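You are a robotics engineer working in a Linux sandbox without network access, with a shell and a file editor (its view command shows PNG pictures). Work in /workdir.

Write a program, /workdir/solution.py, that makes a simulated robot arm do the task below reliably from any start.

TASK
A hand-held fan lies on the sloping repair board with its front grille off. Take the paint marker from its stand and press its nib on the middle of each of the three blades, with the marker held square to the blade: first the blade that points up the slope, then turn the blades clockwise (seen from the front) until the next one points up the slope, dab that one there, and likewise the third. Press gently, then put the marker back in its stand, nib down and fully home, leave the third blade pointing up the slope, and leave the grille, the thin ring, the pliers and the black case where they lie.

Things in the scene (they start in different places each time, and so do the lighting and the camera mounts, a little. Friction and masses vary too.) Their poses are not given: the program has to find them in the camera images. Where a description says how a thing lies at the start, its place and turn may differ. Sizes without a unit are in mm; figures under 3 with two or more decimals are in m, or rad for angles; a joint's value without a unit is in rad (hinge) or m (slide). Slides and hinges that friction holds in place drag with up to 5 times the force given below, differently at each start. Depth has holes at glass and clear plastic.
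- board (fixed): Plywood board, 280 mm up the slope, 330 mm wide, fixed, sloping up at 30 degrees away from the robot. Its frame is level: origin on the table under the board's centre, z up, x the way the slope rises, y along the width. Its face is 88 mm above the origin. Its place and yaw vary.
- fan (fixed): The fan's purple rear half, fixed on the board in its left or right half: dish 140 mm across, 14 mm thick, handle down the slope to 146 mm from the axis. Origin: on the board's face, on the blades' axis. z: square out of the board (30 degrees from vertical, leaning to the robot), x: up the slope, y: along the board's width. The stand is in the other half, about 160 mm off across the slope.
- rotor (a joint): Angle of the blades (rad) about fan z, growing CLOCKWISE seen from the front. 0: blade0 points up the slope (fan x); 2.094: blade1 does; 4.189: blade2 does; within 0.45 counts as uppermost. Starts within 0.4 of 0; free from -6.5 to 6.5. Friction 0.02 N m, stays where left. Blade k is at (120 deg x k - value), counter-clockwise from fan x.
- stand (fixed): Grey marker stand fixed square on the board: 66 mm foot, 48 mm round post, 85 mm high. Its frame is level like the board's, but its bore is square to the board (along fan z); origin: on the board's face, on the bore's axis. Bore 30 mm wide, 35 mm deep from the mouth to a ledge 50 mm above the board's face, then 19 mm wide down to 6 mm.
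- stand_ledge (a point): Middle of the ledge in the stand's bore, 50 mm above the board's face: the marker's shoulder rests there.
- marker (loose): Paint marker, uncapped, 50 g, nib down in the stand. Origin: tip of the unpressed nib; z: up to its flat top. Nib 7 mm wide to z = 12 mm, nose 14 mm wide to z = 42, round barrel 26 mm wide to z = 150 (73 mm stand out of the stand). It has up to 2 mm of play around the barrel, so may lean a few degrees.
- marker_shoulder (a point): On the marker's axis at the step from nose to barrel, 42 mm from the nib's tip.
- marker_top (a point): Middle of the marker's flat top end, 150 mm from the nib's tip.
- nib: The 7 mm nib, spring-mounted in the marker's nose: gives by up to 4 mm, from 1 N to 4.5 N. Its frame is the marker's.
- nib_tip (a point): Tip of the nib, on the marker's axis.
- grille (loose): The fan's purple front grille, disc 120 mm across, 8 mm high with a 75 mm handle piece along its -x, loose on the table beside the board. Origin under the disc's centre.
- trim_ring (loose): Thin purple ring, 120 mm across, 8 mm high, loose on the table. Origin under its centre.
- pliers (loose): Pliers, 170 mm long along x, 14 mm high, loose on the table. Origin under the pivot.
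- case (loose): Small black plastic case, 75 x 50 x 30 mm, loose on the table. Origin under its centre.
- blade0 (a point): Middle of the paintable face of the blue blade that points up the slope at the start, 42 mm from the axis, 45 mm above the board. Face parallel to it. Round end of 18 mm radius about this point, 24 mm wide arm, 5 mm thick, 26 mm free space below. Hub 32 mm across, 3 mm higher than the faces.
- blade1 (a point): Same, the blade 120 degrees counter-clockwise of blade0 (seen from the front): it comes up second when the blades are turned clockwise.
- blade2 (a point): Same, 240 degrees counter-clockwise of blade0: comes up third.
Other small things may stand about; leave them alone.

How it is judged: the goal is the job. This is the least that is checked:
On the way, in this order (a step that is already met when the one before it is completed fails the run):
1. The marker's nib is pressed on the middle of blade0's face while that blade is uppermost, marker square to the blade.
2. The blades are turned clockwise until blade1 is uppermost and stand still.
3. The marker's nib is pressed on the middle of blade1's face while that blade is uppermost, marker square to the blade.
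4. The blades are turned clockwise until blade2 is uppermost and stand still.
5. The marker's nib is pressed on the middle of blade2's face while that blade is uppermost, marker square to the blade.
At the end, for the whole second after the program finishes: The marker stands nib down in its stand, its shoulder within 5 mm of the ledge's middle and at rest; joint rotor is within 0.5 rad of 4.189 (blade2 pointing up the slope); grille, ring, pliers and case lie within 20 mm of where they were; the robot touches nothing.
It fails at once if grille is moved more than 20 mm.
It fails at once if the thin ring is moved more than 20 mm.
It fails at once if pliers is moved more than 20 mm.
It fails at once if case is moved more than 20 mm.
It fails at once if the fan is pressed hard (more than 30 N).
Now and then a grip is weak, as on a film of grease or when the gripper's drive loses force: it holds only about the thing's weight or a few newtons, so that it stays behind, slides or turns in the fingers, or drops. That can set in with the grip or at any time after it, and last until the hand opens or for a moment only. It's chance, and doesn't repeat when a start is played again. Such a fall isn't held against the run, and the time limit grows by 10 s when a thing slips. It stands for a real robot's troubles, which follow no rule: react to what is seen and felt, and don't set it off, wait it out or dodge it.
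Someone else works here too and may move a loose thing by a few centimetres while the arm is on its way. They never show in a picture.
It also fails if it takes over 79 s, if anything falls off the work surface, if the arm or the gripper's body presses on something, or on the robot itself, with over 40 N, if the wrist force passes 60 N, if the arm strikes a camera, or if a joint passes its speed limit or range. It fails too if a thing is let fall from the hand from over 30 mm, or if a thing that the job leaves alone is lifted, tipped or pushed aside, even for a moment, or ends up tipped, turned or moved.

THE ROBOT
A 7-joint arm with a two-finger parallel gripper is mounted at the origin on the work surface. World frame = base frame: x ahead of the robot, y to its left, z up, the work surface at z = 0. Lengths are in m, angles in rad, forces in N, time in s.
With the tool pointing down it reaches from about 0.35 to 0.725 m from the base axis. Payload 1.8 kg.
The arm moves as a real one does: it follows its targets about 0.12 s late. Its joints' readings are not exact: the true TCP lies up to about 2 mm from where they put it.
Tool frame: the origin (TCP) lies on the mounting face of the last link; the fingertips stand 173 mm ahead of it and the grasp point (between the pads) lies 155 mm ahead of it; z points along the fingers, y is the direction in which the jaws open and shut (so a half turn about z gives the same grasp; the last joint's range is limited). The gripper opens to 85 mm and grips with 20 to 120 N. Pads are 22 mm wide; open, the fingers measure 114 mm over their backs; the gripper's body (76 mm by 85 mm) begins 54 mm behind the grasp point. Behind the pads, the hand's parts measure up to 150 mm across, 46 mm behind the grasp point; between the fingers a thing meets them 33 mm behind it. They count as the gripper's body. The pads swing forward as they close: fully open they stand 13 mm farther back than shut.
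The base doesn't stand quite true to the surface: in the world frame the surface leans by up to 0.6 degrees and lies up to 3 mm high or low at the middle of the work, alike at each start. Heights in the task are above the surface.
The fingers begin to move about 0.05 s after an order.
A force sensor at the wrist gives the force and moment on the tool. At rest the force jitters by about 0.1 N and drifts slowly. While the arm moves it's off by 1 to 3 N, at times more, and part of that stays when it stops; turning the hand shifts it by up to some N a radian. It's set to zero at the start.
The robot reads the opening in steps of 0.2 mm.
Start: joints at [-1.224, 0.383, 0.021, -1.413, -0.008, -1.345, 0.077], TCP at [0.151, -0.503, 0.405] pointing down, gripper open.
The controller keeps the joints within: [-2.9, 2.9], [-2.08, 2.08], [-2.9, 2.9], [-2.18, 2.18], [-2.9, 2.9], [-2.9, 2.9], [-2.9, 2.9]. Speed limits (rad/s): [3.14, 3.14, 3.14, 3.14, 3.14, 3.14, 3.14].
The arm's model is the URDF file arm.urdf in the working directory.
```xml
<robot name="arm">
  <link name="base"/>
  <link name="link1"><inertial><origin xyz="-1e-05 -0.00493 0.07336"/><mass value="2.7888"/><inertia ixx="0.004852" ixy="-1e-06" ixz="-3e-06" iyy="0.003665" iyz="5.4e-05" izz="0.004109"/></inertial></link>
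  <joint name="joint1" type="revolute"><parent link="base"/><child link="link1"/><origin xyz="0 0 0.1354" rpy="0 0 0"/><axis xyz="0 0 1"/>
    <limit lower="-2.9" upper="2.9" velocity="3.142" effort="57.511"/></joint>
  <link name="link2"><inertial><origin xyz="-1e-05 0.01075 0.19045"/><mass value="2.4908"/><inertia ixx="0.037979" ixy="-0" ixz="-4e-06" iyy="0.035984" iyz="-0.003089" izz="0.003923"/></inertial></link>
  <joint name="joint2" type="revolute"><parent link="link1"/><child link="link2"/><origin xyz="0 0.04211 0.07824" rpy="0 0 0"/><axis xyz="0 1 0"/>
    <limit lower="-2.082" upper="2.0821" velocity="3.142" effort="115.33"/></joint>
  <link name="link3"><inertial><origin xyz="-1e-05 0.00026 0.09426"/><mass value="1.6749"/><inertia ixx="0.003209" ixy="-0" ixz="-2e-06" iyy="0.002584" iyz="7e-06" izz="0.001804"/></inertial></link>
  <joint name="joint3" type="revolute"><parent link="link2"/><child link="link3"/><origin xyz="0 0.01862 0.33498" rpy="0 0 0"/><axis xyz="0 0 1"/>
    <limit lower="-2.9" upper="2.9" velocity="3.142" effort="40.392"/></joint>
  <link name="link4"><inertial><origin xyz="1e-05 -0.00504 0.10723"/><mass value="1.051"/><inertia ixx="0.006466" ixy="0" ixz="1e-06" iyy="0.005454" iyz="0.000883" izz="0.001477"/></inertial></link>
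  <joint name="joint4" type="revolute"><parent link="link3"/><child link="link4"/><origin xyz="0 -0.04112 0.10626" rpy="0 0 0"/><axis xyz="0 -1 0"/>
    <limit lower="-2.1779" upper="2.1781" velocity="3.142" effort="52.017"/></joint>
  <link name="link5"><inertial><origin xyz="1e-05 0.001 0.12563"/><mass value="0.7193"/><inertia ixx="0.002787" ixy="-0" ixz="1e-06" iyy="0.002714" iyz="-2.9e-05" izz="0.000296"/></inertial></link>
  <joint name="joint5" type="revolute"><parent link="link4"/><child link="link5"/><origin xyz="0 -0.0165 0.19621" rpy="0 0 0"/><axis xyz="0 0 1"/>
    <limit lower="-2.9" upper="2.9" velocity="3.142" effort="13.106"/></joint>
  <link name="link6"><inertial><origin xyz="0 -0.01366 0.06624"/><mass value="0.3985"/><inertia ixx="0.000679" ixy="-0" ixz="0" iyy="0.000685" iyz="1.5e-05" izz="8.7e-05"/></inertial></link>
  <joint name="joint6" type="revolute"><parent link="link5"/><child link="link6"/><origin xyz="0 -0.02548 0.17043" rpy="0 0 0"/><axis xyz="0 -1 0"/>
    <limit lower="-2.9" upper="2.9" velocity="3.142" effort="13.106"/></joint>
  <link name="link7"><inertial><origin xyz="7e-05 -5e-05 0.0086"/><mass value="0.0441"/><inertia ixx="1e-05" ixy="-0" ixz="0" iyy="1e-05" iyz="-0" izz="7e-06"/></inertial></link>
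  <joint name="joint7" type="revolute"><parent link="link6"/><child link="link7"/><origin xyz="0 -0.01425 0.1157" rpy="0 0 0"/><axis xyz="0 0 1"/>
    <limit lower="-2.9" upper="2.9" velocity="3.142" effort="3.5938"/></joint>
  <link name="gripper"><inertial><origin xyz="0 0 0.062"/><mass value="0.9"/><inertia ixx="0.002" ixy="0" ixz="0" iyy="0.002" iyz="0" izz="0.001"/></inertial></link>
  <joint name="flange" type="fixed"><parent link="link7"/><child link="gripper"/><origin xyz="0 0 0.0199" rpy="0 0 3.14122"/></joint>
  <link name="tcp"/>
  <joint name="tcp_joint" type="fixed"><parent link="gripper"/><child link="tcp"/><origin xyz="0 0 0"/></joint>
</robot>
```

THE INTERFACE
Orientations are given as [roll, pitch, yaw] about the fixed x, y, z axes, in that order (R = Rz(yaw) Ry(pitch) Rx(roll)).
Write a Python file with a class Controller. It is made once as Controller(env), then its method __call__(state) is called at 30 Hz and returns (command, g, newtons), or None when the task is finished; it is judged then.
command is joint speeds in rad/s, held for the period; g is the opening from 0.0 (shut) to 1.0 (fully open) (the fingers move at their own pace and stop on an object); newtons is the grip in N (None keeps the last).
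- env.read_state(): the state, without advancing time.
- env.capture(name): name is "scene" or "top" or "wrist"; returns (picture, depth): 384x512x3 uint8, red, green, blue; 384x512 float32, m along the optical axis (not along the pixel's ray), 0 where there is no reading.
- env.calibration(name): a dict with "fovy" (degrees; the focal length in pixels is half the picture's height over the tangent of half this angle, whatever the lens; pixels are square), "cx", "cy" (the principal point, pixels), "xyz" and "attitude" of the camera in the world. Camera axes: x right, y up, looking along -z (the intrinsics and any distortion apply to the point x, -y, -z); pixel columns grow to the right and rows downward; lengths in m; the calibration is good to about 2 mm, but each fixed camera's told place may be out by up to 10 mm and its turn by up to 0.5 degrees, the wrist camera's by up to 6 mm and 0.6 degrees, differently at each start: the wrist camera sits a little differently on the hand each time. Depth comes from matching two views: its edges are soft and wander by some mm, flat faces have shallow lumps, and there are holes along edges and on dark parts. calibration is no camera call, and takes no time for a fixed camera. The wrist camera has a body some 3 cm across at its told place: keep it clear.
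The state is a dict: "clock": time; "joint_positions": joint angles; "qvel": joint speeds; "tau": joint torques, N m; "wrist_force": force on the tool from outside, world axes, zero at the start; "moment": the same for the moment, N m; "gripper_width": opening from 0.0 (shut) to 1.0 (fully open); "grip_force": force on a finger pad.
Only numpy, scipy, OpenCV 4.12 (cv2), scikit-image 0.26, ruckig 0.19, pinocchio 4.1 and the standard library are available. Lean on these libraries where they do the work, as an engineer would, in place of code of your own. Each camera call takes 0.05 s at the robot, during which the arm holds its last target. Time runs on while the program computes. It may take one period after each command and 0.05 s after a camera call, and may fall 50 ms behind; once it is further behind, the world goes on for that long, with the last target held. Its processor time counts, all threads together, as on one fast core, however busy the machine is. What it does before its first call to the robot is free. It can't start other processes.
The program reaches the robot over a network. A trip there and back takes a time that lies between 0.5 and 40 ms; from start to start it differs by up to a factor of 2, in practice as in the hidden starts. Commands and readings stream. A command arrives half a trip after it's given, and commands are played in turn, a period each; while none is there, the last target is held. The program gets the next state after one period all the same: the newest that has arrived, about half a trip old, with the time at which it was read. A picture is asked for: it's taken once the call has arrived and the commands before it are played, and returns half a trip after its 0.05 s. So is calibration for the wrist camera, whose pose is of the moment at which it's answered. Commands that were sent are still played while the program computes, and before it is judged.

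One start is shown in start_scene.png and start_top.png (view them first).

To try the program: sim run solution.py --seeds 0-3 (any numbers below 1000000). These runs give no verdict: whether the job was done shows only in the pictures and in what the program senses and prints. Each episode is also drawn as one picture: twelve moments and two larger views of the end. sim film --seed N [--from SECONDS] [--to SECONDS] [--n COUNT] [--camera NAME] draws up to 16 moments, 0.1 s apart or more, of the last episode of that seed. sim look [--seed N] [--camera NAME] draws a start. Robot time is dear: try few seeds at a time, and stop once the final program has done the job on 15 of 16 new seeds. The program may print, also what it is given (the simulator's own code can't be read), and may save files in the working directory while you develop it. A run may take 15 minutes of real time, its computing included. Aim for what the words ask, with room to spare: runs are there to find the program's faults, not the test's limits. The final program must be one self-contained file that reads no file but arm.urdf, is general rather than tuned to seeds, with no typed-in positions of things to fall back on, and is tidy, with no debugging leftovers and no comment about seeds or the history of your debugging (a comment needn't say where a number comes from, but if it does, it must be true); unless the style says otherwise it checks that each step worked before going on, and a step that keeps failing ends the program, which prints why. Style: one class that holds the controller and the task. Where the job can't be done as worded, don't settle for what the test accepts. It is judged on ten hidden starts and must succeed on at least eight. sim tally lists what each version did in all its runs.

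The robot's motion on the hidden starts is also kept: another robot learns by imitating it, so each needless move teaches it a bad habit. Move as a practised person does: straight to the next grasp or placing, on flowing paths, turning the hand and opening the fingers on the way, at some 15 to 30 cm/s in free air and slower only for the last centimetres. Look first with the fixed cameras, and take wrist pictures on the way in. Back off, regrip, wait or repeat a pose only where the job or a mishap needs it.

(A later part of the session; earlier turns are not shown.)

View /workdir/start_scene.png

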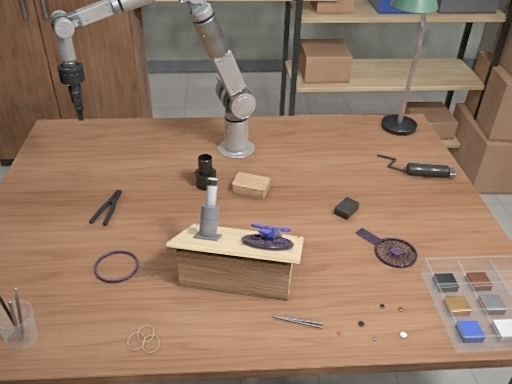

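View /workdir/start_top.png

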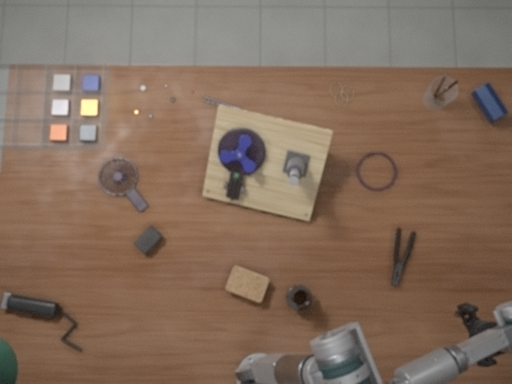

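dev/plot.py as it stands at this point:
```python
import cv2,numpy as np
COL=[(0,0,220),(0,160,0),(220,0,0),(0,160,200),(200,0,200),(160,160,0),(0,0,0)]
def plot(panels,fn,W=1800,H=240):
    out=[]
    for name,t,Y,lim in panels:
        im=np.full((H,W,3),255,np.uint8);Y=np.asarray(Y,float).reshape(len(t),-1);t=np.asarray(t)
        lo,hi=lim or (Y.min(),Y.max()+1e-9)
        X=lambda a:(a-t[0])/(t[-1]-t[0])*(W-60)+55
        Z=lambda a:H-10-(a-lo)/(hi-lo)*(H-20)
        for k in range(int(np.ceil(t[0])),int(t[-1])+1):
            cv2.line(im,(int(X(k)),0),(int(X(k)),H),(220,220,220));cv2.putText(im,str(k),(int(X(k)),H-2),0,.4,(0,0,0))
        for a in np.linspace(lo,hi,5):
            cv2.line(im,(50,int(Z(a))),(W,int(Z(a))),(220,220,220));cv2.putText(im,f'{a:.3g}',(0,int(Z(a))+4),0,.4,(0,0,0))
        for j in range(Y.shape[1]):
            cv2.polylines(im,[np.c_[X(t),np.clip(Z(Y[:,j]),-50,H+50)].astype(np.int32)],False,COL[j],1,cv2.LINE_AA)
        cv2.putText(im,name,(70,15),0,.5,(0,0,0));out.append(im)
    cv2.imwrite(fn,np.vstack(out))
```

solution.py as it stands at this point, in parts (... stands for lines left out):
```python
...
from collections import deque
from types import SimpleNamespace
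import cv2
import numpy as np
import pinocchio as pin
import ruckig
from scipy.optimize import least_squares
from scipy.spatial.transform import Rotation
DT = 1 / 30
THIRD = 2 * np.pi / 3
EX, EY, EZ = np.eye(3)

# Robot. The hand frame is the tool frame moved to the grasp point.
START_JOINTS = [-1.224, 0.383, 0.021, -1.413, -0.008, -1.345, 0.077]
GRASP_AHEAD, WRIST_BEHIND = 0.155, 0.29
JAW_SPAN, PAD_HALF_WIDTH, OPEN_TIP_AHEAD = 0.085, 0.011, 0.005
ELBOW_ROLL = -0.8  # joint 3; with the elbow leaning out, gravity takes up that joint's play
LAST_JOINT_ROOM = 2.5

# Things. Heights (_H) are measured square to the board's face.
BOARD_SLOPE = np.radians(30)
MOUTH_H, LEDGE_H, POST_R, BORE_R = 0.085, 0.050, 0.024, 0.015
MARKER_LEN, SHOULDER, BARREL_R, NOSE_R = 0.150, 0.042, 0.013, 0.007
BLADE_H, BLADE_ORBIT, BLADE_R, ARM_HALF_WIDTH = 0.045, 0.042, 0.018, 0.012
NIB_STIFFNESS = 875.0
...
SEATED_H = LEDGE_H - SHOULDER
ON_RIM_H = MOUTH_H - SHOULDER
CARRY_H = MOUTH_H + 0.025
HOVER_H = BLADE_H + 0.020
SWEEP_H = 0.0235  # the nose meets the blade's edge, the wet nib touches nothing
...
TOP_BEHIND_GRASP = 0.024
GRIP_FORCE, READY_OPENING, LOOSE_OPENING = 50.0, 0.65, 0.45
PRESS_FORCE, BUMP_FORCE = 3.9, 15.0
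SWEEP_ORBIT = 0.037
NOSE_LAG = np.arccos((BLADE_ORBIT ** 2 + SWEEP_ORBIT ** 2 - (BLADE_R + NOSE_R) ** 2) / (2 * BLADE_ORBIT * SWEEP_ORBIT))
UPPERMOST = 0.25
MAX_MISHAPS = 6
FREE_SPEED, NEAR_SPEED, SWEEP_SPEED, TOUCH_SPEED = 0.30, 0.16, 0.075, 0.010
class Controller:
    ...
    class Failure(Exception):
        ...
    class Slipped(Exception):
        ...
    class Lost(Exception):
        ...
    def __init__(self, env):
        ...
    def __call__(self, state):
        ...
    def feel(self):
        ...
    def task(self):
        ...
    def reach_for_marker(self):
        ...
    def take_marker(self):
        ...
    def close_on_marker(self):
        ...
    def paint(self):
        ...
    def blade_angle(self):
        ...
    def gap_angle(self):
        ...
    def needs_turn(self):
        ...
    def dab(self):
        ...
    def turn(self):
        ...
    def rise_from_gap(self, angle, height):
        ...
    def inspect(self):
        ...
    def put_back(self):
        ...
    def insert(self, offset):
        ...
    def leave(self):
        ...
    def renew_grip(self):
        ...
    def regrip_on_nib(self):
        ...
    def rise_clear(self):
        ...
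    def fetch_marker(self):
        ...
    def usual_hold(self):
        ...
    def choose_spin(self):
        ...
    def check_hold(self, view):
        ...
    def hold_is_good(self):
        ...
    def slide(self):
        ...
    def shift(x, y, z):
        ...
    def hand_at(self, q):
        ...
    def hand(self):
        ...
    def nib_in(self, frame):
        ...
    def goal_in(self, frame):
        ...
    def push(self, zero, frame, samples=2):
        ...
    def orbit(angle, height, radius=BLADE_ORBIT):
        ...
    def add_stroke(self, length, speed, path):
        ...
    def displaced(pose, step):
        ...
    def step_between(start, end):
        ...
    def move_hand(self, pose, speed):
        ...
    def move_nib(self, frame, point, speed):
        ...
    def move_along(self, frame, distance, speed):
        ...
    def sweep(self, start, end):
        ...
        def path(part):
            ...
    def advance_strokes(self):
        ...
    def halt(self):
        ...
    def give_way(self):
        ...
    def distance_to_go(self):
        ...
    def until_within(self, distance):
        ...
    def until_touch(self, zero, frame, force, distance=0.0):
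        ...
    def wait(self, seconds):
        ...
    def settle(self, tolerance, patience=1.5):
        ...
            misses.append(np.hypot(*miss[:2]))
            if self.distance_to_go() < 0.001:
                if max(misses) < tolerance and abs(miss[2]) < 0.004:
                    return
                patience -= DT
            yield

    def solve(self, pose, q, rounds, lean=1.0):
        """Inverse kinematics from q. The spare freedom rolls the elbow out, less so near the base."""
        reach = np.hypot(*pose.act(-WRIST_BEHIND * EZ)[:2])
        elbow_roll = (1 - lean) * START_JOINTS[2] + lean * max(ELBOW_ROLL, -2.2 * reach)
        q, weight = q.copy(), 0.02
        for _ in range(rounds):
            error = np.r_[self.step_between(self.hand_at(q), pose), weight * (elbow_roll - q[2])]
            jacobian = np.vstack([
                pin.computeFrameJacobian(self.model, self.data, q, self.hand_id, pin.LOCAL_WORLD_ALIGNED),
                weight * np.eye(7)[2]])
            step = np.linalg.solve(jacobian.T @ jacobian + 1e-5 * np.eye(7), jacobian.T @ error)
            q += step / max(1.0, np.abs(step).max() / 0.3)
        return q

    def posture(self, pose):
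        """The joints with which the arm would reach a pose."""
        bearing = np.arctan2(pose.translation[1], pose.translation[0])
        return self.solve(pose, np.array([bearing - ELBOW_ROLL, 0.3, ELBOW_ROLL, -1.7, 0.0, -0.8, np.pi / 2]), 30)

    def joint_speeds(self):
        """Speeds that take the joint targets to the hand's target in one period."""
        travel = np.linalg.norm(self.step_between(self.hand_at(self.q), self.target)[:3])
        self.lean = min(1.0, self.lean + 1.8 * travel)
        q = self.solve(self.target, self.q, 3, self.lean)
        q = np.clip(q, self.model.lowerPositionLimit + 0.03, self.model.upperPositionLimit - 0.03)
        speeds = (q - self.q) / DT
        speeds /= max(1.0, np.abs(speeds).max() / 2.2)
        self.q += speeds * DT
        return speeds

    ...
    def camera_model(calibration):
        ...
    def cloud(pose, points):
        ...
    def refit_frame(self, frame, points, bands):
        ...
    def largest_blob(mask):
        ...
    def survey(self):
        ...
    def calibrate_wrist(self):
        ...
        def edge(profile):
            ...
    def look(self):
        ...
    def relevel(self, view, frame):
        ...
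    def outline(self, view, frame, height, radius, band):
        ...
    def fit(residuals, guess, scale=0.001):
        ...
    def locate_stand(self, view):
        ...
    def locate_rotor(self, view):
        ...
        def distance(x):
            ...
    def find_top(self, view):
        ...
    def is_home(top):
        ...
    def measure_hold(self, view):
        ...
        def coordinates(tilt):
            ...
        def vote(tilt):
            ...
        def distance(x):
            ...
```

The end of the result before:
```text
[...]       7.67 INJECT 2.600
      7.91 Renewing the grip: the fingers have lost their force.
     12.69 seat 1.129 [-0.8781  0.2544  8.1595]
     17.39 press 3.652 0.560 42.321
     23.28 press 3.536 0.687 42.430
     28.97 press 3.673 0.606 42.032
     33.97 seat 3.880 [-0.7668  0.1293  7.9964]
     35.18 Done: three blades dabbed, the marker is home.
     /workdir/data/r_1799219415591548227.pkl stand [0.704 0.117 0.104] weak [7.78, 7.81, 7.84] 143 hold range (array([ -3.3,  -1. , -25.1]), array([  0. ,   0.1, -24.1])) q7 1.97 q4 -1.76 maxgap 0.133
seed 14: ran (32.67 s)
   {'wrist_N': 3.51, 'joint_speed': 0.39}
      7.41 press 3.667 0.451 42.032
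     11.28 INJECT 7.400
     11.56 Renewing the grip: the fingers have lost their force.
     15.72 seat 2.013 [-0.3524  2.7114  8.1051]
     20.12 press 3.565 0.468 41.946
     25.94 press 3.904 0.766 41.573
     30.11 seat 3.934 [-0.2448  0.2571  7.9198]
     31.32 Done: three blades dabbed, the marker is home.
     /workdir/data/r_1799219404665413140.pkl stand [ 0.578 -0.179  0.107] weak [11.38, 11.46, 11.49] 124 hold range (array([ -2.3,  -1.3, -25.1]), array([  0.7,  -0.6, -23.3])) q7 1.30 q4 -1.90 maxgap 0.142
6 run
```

```bash
cd /workdir; cat > dev/kin3.py <<'E'
import sys,itertools,pickle;sys.path.insert(0,'.')
import numpy as np;np.set_printoptions(precision=2,suppress=True,linewidth=160)
from solution import *
class Env:
    def read_state(s):return dict(joint_positions=np.array(START_JOINTS))
for x in (.48,.50,.53,.72):
  res=[]
  for y,yaw,side in itertools.product((-.19,-.1,0,.1,.19),(-.35,0,.35),(-1,1)):
    if abs(y+side*.16)>.27: continue
    c=Controller(Env());B=pin.utils.rotate('z',yaw)@pin.utils.rotate('y',-np.pi/6)
    c.stand=pin.SE3(B,np.array([x,y,.103]));c.fan=c.stand*c.shift(0,side*.16,0);c.choose_spin();Q=[];E=[];V=[]
    for f,p,v in ((c.stand,[0,0,.118],.3),(c.stand,[0,0,.008],.12),(c.stand,[0,0,.11],.16),(c.fan,[.042,0,.11],.3),(c.fan,[.042,0,.023],.16),(c.fan,[0,-.04,.023],.1),(c.fan,[.042,0,.11],.16),(c.stand,[0,0,.11],.3),(c.stand,[0,0,.008],.12)):
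        c.move_nib(f,p,v)
        while c.strokes:
            c.advance_strokes();V.append(abs(c.joint_speeds()).max());Q.append(c.q.copy());E.append(np.linalg.norm(c.step_between(c.hand_at(c.q),c.target)[:3]))
    Q=np.array(Q);res.append((y,yaw,side,Q[:,3].min(),Q[:,6].max(),Q[:,1].min(),max(E)*1e3,max(V),c.spin))
  r=np.array(res);print(x,'q4min',r[r[:,3].argmin()],'\n   q7max',r[r[:,4].argmax()],'\n   err',r[r[:,6].argmax()],'\n   v',r[r[:,7].argmax()],'n err>1mm',(r[:,6]>1).sum(),len(r))
E
python3 dev/kin3.py; python3 - <<'E'
import pickle,numpy as np
d=pickle.load(open('/workdir/data/r_1799219268272416653.pkl','rb'));L=d['log'];q=np.array([l[0]['joint_positions'] for l in L]);i=q[:,3].argmin();print(L[i][0]['clock'],q[i])
E
```

```text
0.48 q4min [-0.1   0.    1.   -2.15  2.32 -0.32 11.09  1.59 -0.  ] 
   q7max [ 0.1   0.   -1.   -2.14  2.51 -0.43  0.    2.15 -0.1 ] 
   err [ 0.1  -0.35 -1.   -2.15  2.51 -0.4  92.61  2.08 -0.51] 
   v [-0.1  -0.35 -1.   -2.15  2.49 -0.33  6.71  2.2  -0.  ] n err>1mm 11 24
0.5 q4min [ 0.   -0.35 -1.   -2.15  2.51 -0.32 16.9   2.09 -0.28] 
   q7max [ 0.19  0.   -1.   -2.1   2.51 -0.4   0.    1.99 -0.17] 
   err [ 0.1  -0.35 -1.   -2.15  2.51 -0.36 68.69  2.   -0.43] 
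   v [-0.1  -0.35 -1.   -2.09  2.43 -0.27  1.78  2.2  -0.  ] n err>1mm 5 24
0.53 q4min [ 0.1  -0.35 -1.   -2.15  2.51 -0.29 27.78  1.91 -0.31] 
   q7max [ 0.19  0.   -1.   -2.04  2.52 -0.33  0.    1.87 -0.02] 
   err [ 0.1  -0.35 -1.   -2.15  2.51 -0.29 27.78  1.91 -0.31] 
   v [-0.1  -0.35 -1.   -2.    2.34 -0.18  0.    2.08 -0.  ] n err>1mm 2 24
0.72 q4min [ 0.19 -0.35 -1.   -1.82  2.32  0.    0.    1.31 -0.  ] 
   q7max [ 0.19 -0.35 -1.   -1.82  2.32  0.    0.    1.31 -0.  ] 
   err [-0.1  -0.35 -1.   -1.63  1.74  0.19  0.    1.08 -0.  ] 
   v [ 0.19 -0.35 -1.   -1.82  2.32  0.    0.    1.31 -0.  ] n err>1mm 0 24
16.525 [ 0.8149353  -0.05555931 -0.6132804  -2.13849402 -0.41068251 -0.586631
  2.03858889]
```

```bash
cd /workdir; python3 - <<'E'
s=open('solution.py').read()
a=s.index('    def solve(self');b=s.index('    def posture')
s=s[:a]+'''    def solve(self, pose, q, rounds, lean=1.0):
        """Inverse kinematics from q.

        The spare freedom rolls the elbow out (less so near the base) and keeps it from folding fully.
        """
        reach = np.hypot(*pose.act(-WRIST_BEHIND * EZ)[:2])
        roll = (1 - lean) * START_JOINTS[2] + lean * max(ELBOW_ROLL, -2.2 * reach)
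        q = q.copy()
        for _ in range(rounds):
            folded = max(0.0, ELBOW_FOLD - q[3])
            error = np.r_[self.step_between(self.hand_at(q), pose), 0.005 * (roll - q[2]), 0.5 * folded ** 2]
            jacobian = np.vstack([
                pin.computeFrameJacobian(self.model, self.data, q, self.hand_id, pin.LOCAL_WORLD_ALIGNED),
                0.005 * np.eye(7)[2], folded * np.eye(7)[3]])
            step = np.linalg.solve(jacobian.T @ jacobian + 1e-5 * np.eye(7), jacobian.T @ error)
            q += step / max(1.0, np.abs(step).max() / 0.3)
        return q

'''+s[b:]
s=s.replace("LAST_JOINT_ROOM = 2.5","ELBOW_FOLD, LAST_JOINT_ROOM = -2.02, 2.5  # how far joints 4 and 7 may go without concern")
s=s.replace("self.model.lowerPositionLimit + 0.03, self.model.upperPositionLimit - 0.03","self.model.lowerPositionLimit + 0.02, self.model.upperPositionLimit - 0.02")
open('solution.py','w').write(s)
E
sed -i 's/if abs(y+side\*.16)>.27: continue/if abs(y+side*.16)>.27 or x-side*.16*np.sin(yaw)<.465: continue/' dev/kin3.py; python3 dev/kin3.py; python3 - <<'E'
import pickle,numpy as np,glob
S=set()
for f in glob.glob('/workdir/data/r_*'):
    d=pickle.load(open(f,'rb'));R=d['stand'];S.add((*((d['stand'][:2,3]+d['fan'][:2,3])/2).round(2),*d['stand'][:2,3].round(2),*d['fan'][:2,3].round(2),round(np.arctan2(R[1,0],R[0,0]),1)))
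print(np.array(sorted(S)))
E
```

```text
0.48 q4min [ 0.    0.   -1.   -2.14  2.26 -0.4  11.84  2.2  -0.  ] 
   q7max [ 0.1   0.   -1.   -2.11  2.52 -0.45  7.98  2.2  -0.14] 
   err [ 0.   -0.35  1.   -2.1   2.52 -0.41 35.02  2.2  -0.36] 
   v [-0.1  -0.35  1.   -2.11  2.36 -0.34 31.2   2.2  -0.24] n err>1mm 9 16
0.5 q4min [ 0.    0.    1.   -2.09  2.31 -0.33  0.55  1.87 -0.14] 
   q7max [ 0.19  0.   -1.   -2.08  2.51 -0.42  1.15  2.2  -0.17] 
   err [ 0.1  -0.35  1.   -2.07  2.51 -0.38  5.96  2.2  -0.43] 
   v [ 0.   -0.35  1.   -2.06  2.51 -0.32  0.14  2.2  -0.28] n err>1mm 2 16
0.53 q4min [ 0.1  -0.35 -1.   -2.13  2.51 -0.29 27.67  2.2  -0.31] 
   q7max [ 0.19  0.   -1.   -2.04  2.52 -0.33  0.02  1.87 -0.02] 
   err [ 0.1  -0.35 -1.   -2.13  2.51 -0.29 27.67  2.2  -0.31] 
   v [ 0.1  -0.35 -1.   -2.13  2.51 -0.29 27.67  2.2  -0.31] n err>1mm 2 24
0.72 q4min [ 0.19 -0.35 -1.   -1.82  2.32  0.    0.    1.31 -0.  ] 
   q7max [ 0.19 -0.35 -1.   -1.82  2.32  0.    0.    1.31 -0.  ] 
   err [ 0.19 -0.35 -1.   -1.82  2.32  0.    0.    1.31 -0.  ] 
   v [ 0.19 -0.35 -1.   -1.82  2.32  0.    0.    1.31 -0.  ] n err>1mm 0 24
[[ 0.5   0.17  0.51  0.1   0.49  0.25  0.2 ]
 [ 0.51  0.08  0.53  0.15  0.5   0.   -0.2 ]
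 [ 0.52 -0.05  0.5  -0.13  0.54  0.03 -0.3 ]
 [ 0.54 -0.01  0.55  0.07  0.53 -0.09 -0.1 ]
 [ 0.55  0.08  0.54  0.01  0.56  0.16 -0.1 ]
 [ 0.56 -0.1   0.58 -0.18  0.55 -0.02  0.2 ]
 [ 0.56  0.04  0.55 -0.05  0.56  0.12 -0.1 ]
 [ 0.57 -0.06  0.59 -0.14  0.56  0.02  0.1 ]
 [ 0.59 -0.02  0.61  0.05  0.57 -0.1  -0.3 ]
 [ 0.61 -0.04  0.59  0.03  0.63 -0.12  0.2 ]
 [ 0.64 -0.08  0.65 -0.    0.62 -0.15 -0.2 ]
 [ 0.65 -0.11  0.64 -0.03  0.65 -0.19  0.  ]
 [ 0.68  0.03  0.69  0.1   0.66 -0.04 -0.2 ]
 [ 0.69 -0.05  0.71  0.03  0.67 -0.13 -0.2 ]
 [ 0.69  0.04  0.7   0.12  0.68 -0.04 -0.2 ]]
```

```bash
cd /workdir; cat > dev/kin4.py <<'E'
import sys,itertools,pickle;sys.path.insert(0,'.');sys.path.insert(0,'dev')
import numpy as np;np.set_printoptions(precision=2,suppress=True,linewidth=160)
from solution import *
from plot import plot
class Env:
    def read_state(s):return dict(joint_positions=np.array(START_JOINTS))
def run(x,y,yaw,side):
    c=Controller(Env());B=pin.utils.rotate('z',yaw)@pin.utils.rotate('y',-np.pi/6)
    b=pin.SE3(B,np.array([x,y,.103]));c.stand=b*c.shift(0,-side*.08,0);c.fan=b*c.shift(0,side*.08,0);c.choose_spin();Q=[];E=[];V=[];K=[]
    for k,(f,p,v) in enumerate(((c.stand,[0,0,.118],.3),(c.stand,[0,0,.008],.12),(c.stand,[0,0,.11],.16),(c.fan,[.042,0,.11],.3),(c.fan,[.042,0,.043],.16),(c.fan,[.02,.035,.023],.1),(c.fan,[0,-.04,.023],.1),(c.fan,[.042,0,.11],.16),(c.stand,[0,0,.11],.3),(c.stand,[0,0,.008],.12))):
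        c.move_nib(f,p,v)
        while c.strokes:
            c.advance_strokes();V.append(abs(c.joint_speeds()).max());Q.append(c.q.copy());E.append(np.linalg.norm(c.step_between(c.hand_at(c.q),c.target)[:3]));K.append(k)
    return np.array(Q),np.array(E)*1e3,np.array(V),np.array(K)
pan=[]
for x in (.49,.51,.54):
  R=[]
  for y,yaw,side in itertools.product((-.1,0,.08,.17),(-.33,0,.33),(-1,1)):
    Q,E,V,K=run(x,y,yaw,side);R.append((y,yaw,side,E[K==0].max(),E[K>0].max(),K[K>0][E[K>0].argmax()],V[K==0].max(),V[K>0].max(),Q[:,3].min()))
  R=np.array(R);print(x);print(R[np.argsort(-R[:,3:5].max(1))[:5]],'vmax',R[:,6:8].max(0),R[:,8].min())
  w=R[R[:,3:5].max(1).argmax()];Q,E,V,K=run(x,*w[:3]);t=np.arange(len(Q))/30;pan+=[(str(w[:3]),t,Q,(-2.6,2.6)),('err',t,np.c_[E,K],(0,20))]
plot(pan,'pics/m.png')
E
python3 dev/kin4.py
```

View /workdir/pics/m.png

```text
0.49
[[ 0.08 -0.33  1.   25.73 35.06  3.    2.2   2.2  -2.13]
 [ 0.   -0.33  1.   15.08 26.21  3.    2.2   2.2  -2.15]
 [ 0.17 -0.33  1.   26.21  0.18  1.    2.2   0.96 -2.11]
 [ 0.08 -0.33 -1.    0.72 25.06  6.    2.2   2.2  -2.16]
 [ 0.   -0.33 -1.    0.03 19.71  6.    2.03  2.2  -2.16]] vmax [2.2 2.2] -2.157894087424115
0.51
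[[ 0.   -0.33  1.    2.37 33.25  3.    2.2   2.2  -2.11]
 [ 0.17 -0.33  1.   18.67  0.02  9.    2.2   0.91 -2.09]
 [ 0.08 -0.33  1.   11.67  3.85  2.    2.2   2.2  -2.09]
 [ 0.08 -0.33 -1.    0.01  9.85  6.    1.9   2.2  -2.14]
 [ 0.   -0.33 -1.    0.01  7.89  7.    1.88  2.2  -2.12]] vmax [2.2 2.2] -2.1393136109332294
0.54
[[ 0.08 -0.33 -1.    0.01  0.23  6.    1.78  1.08 -2.07]
 [ 0.   -0.33 -1.    0.    0.13  6.    1.8   0.69 -2.06]
 [ 0.17 -0.33  1.    0.06  0.    8.    2.09  0.78 -2.05]
 [ 0.   -0.33  1.    0.01  0.05  1.    2.1   0.7  -2.05]
 [ 0.08 -0.33  1.    0.01  0.03  9.    2.02  0.85 -2.05]] vmax [2.1  1.56] -2.0713564055192903
```

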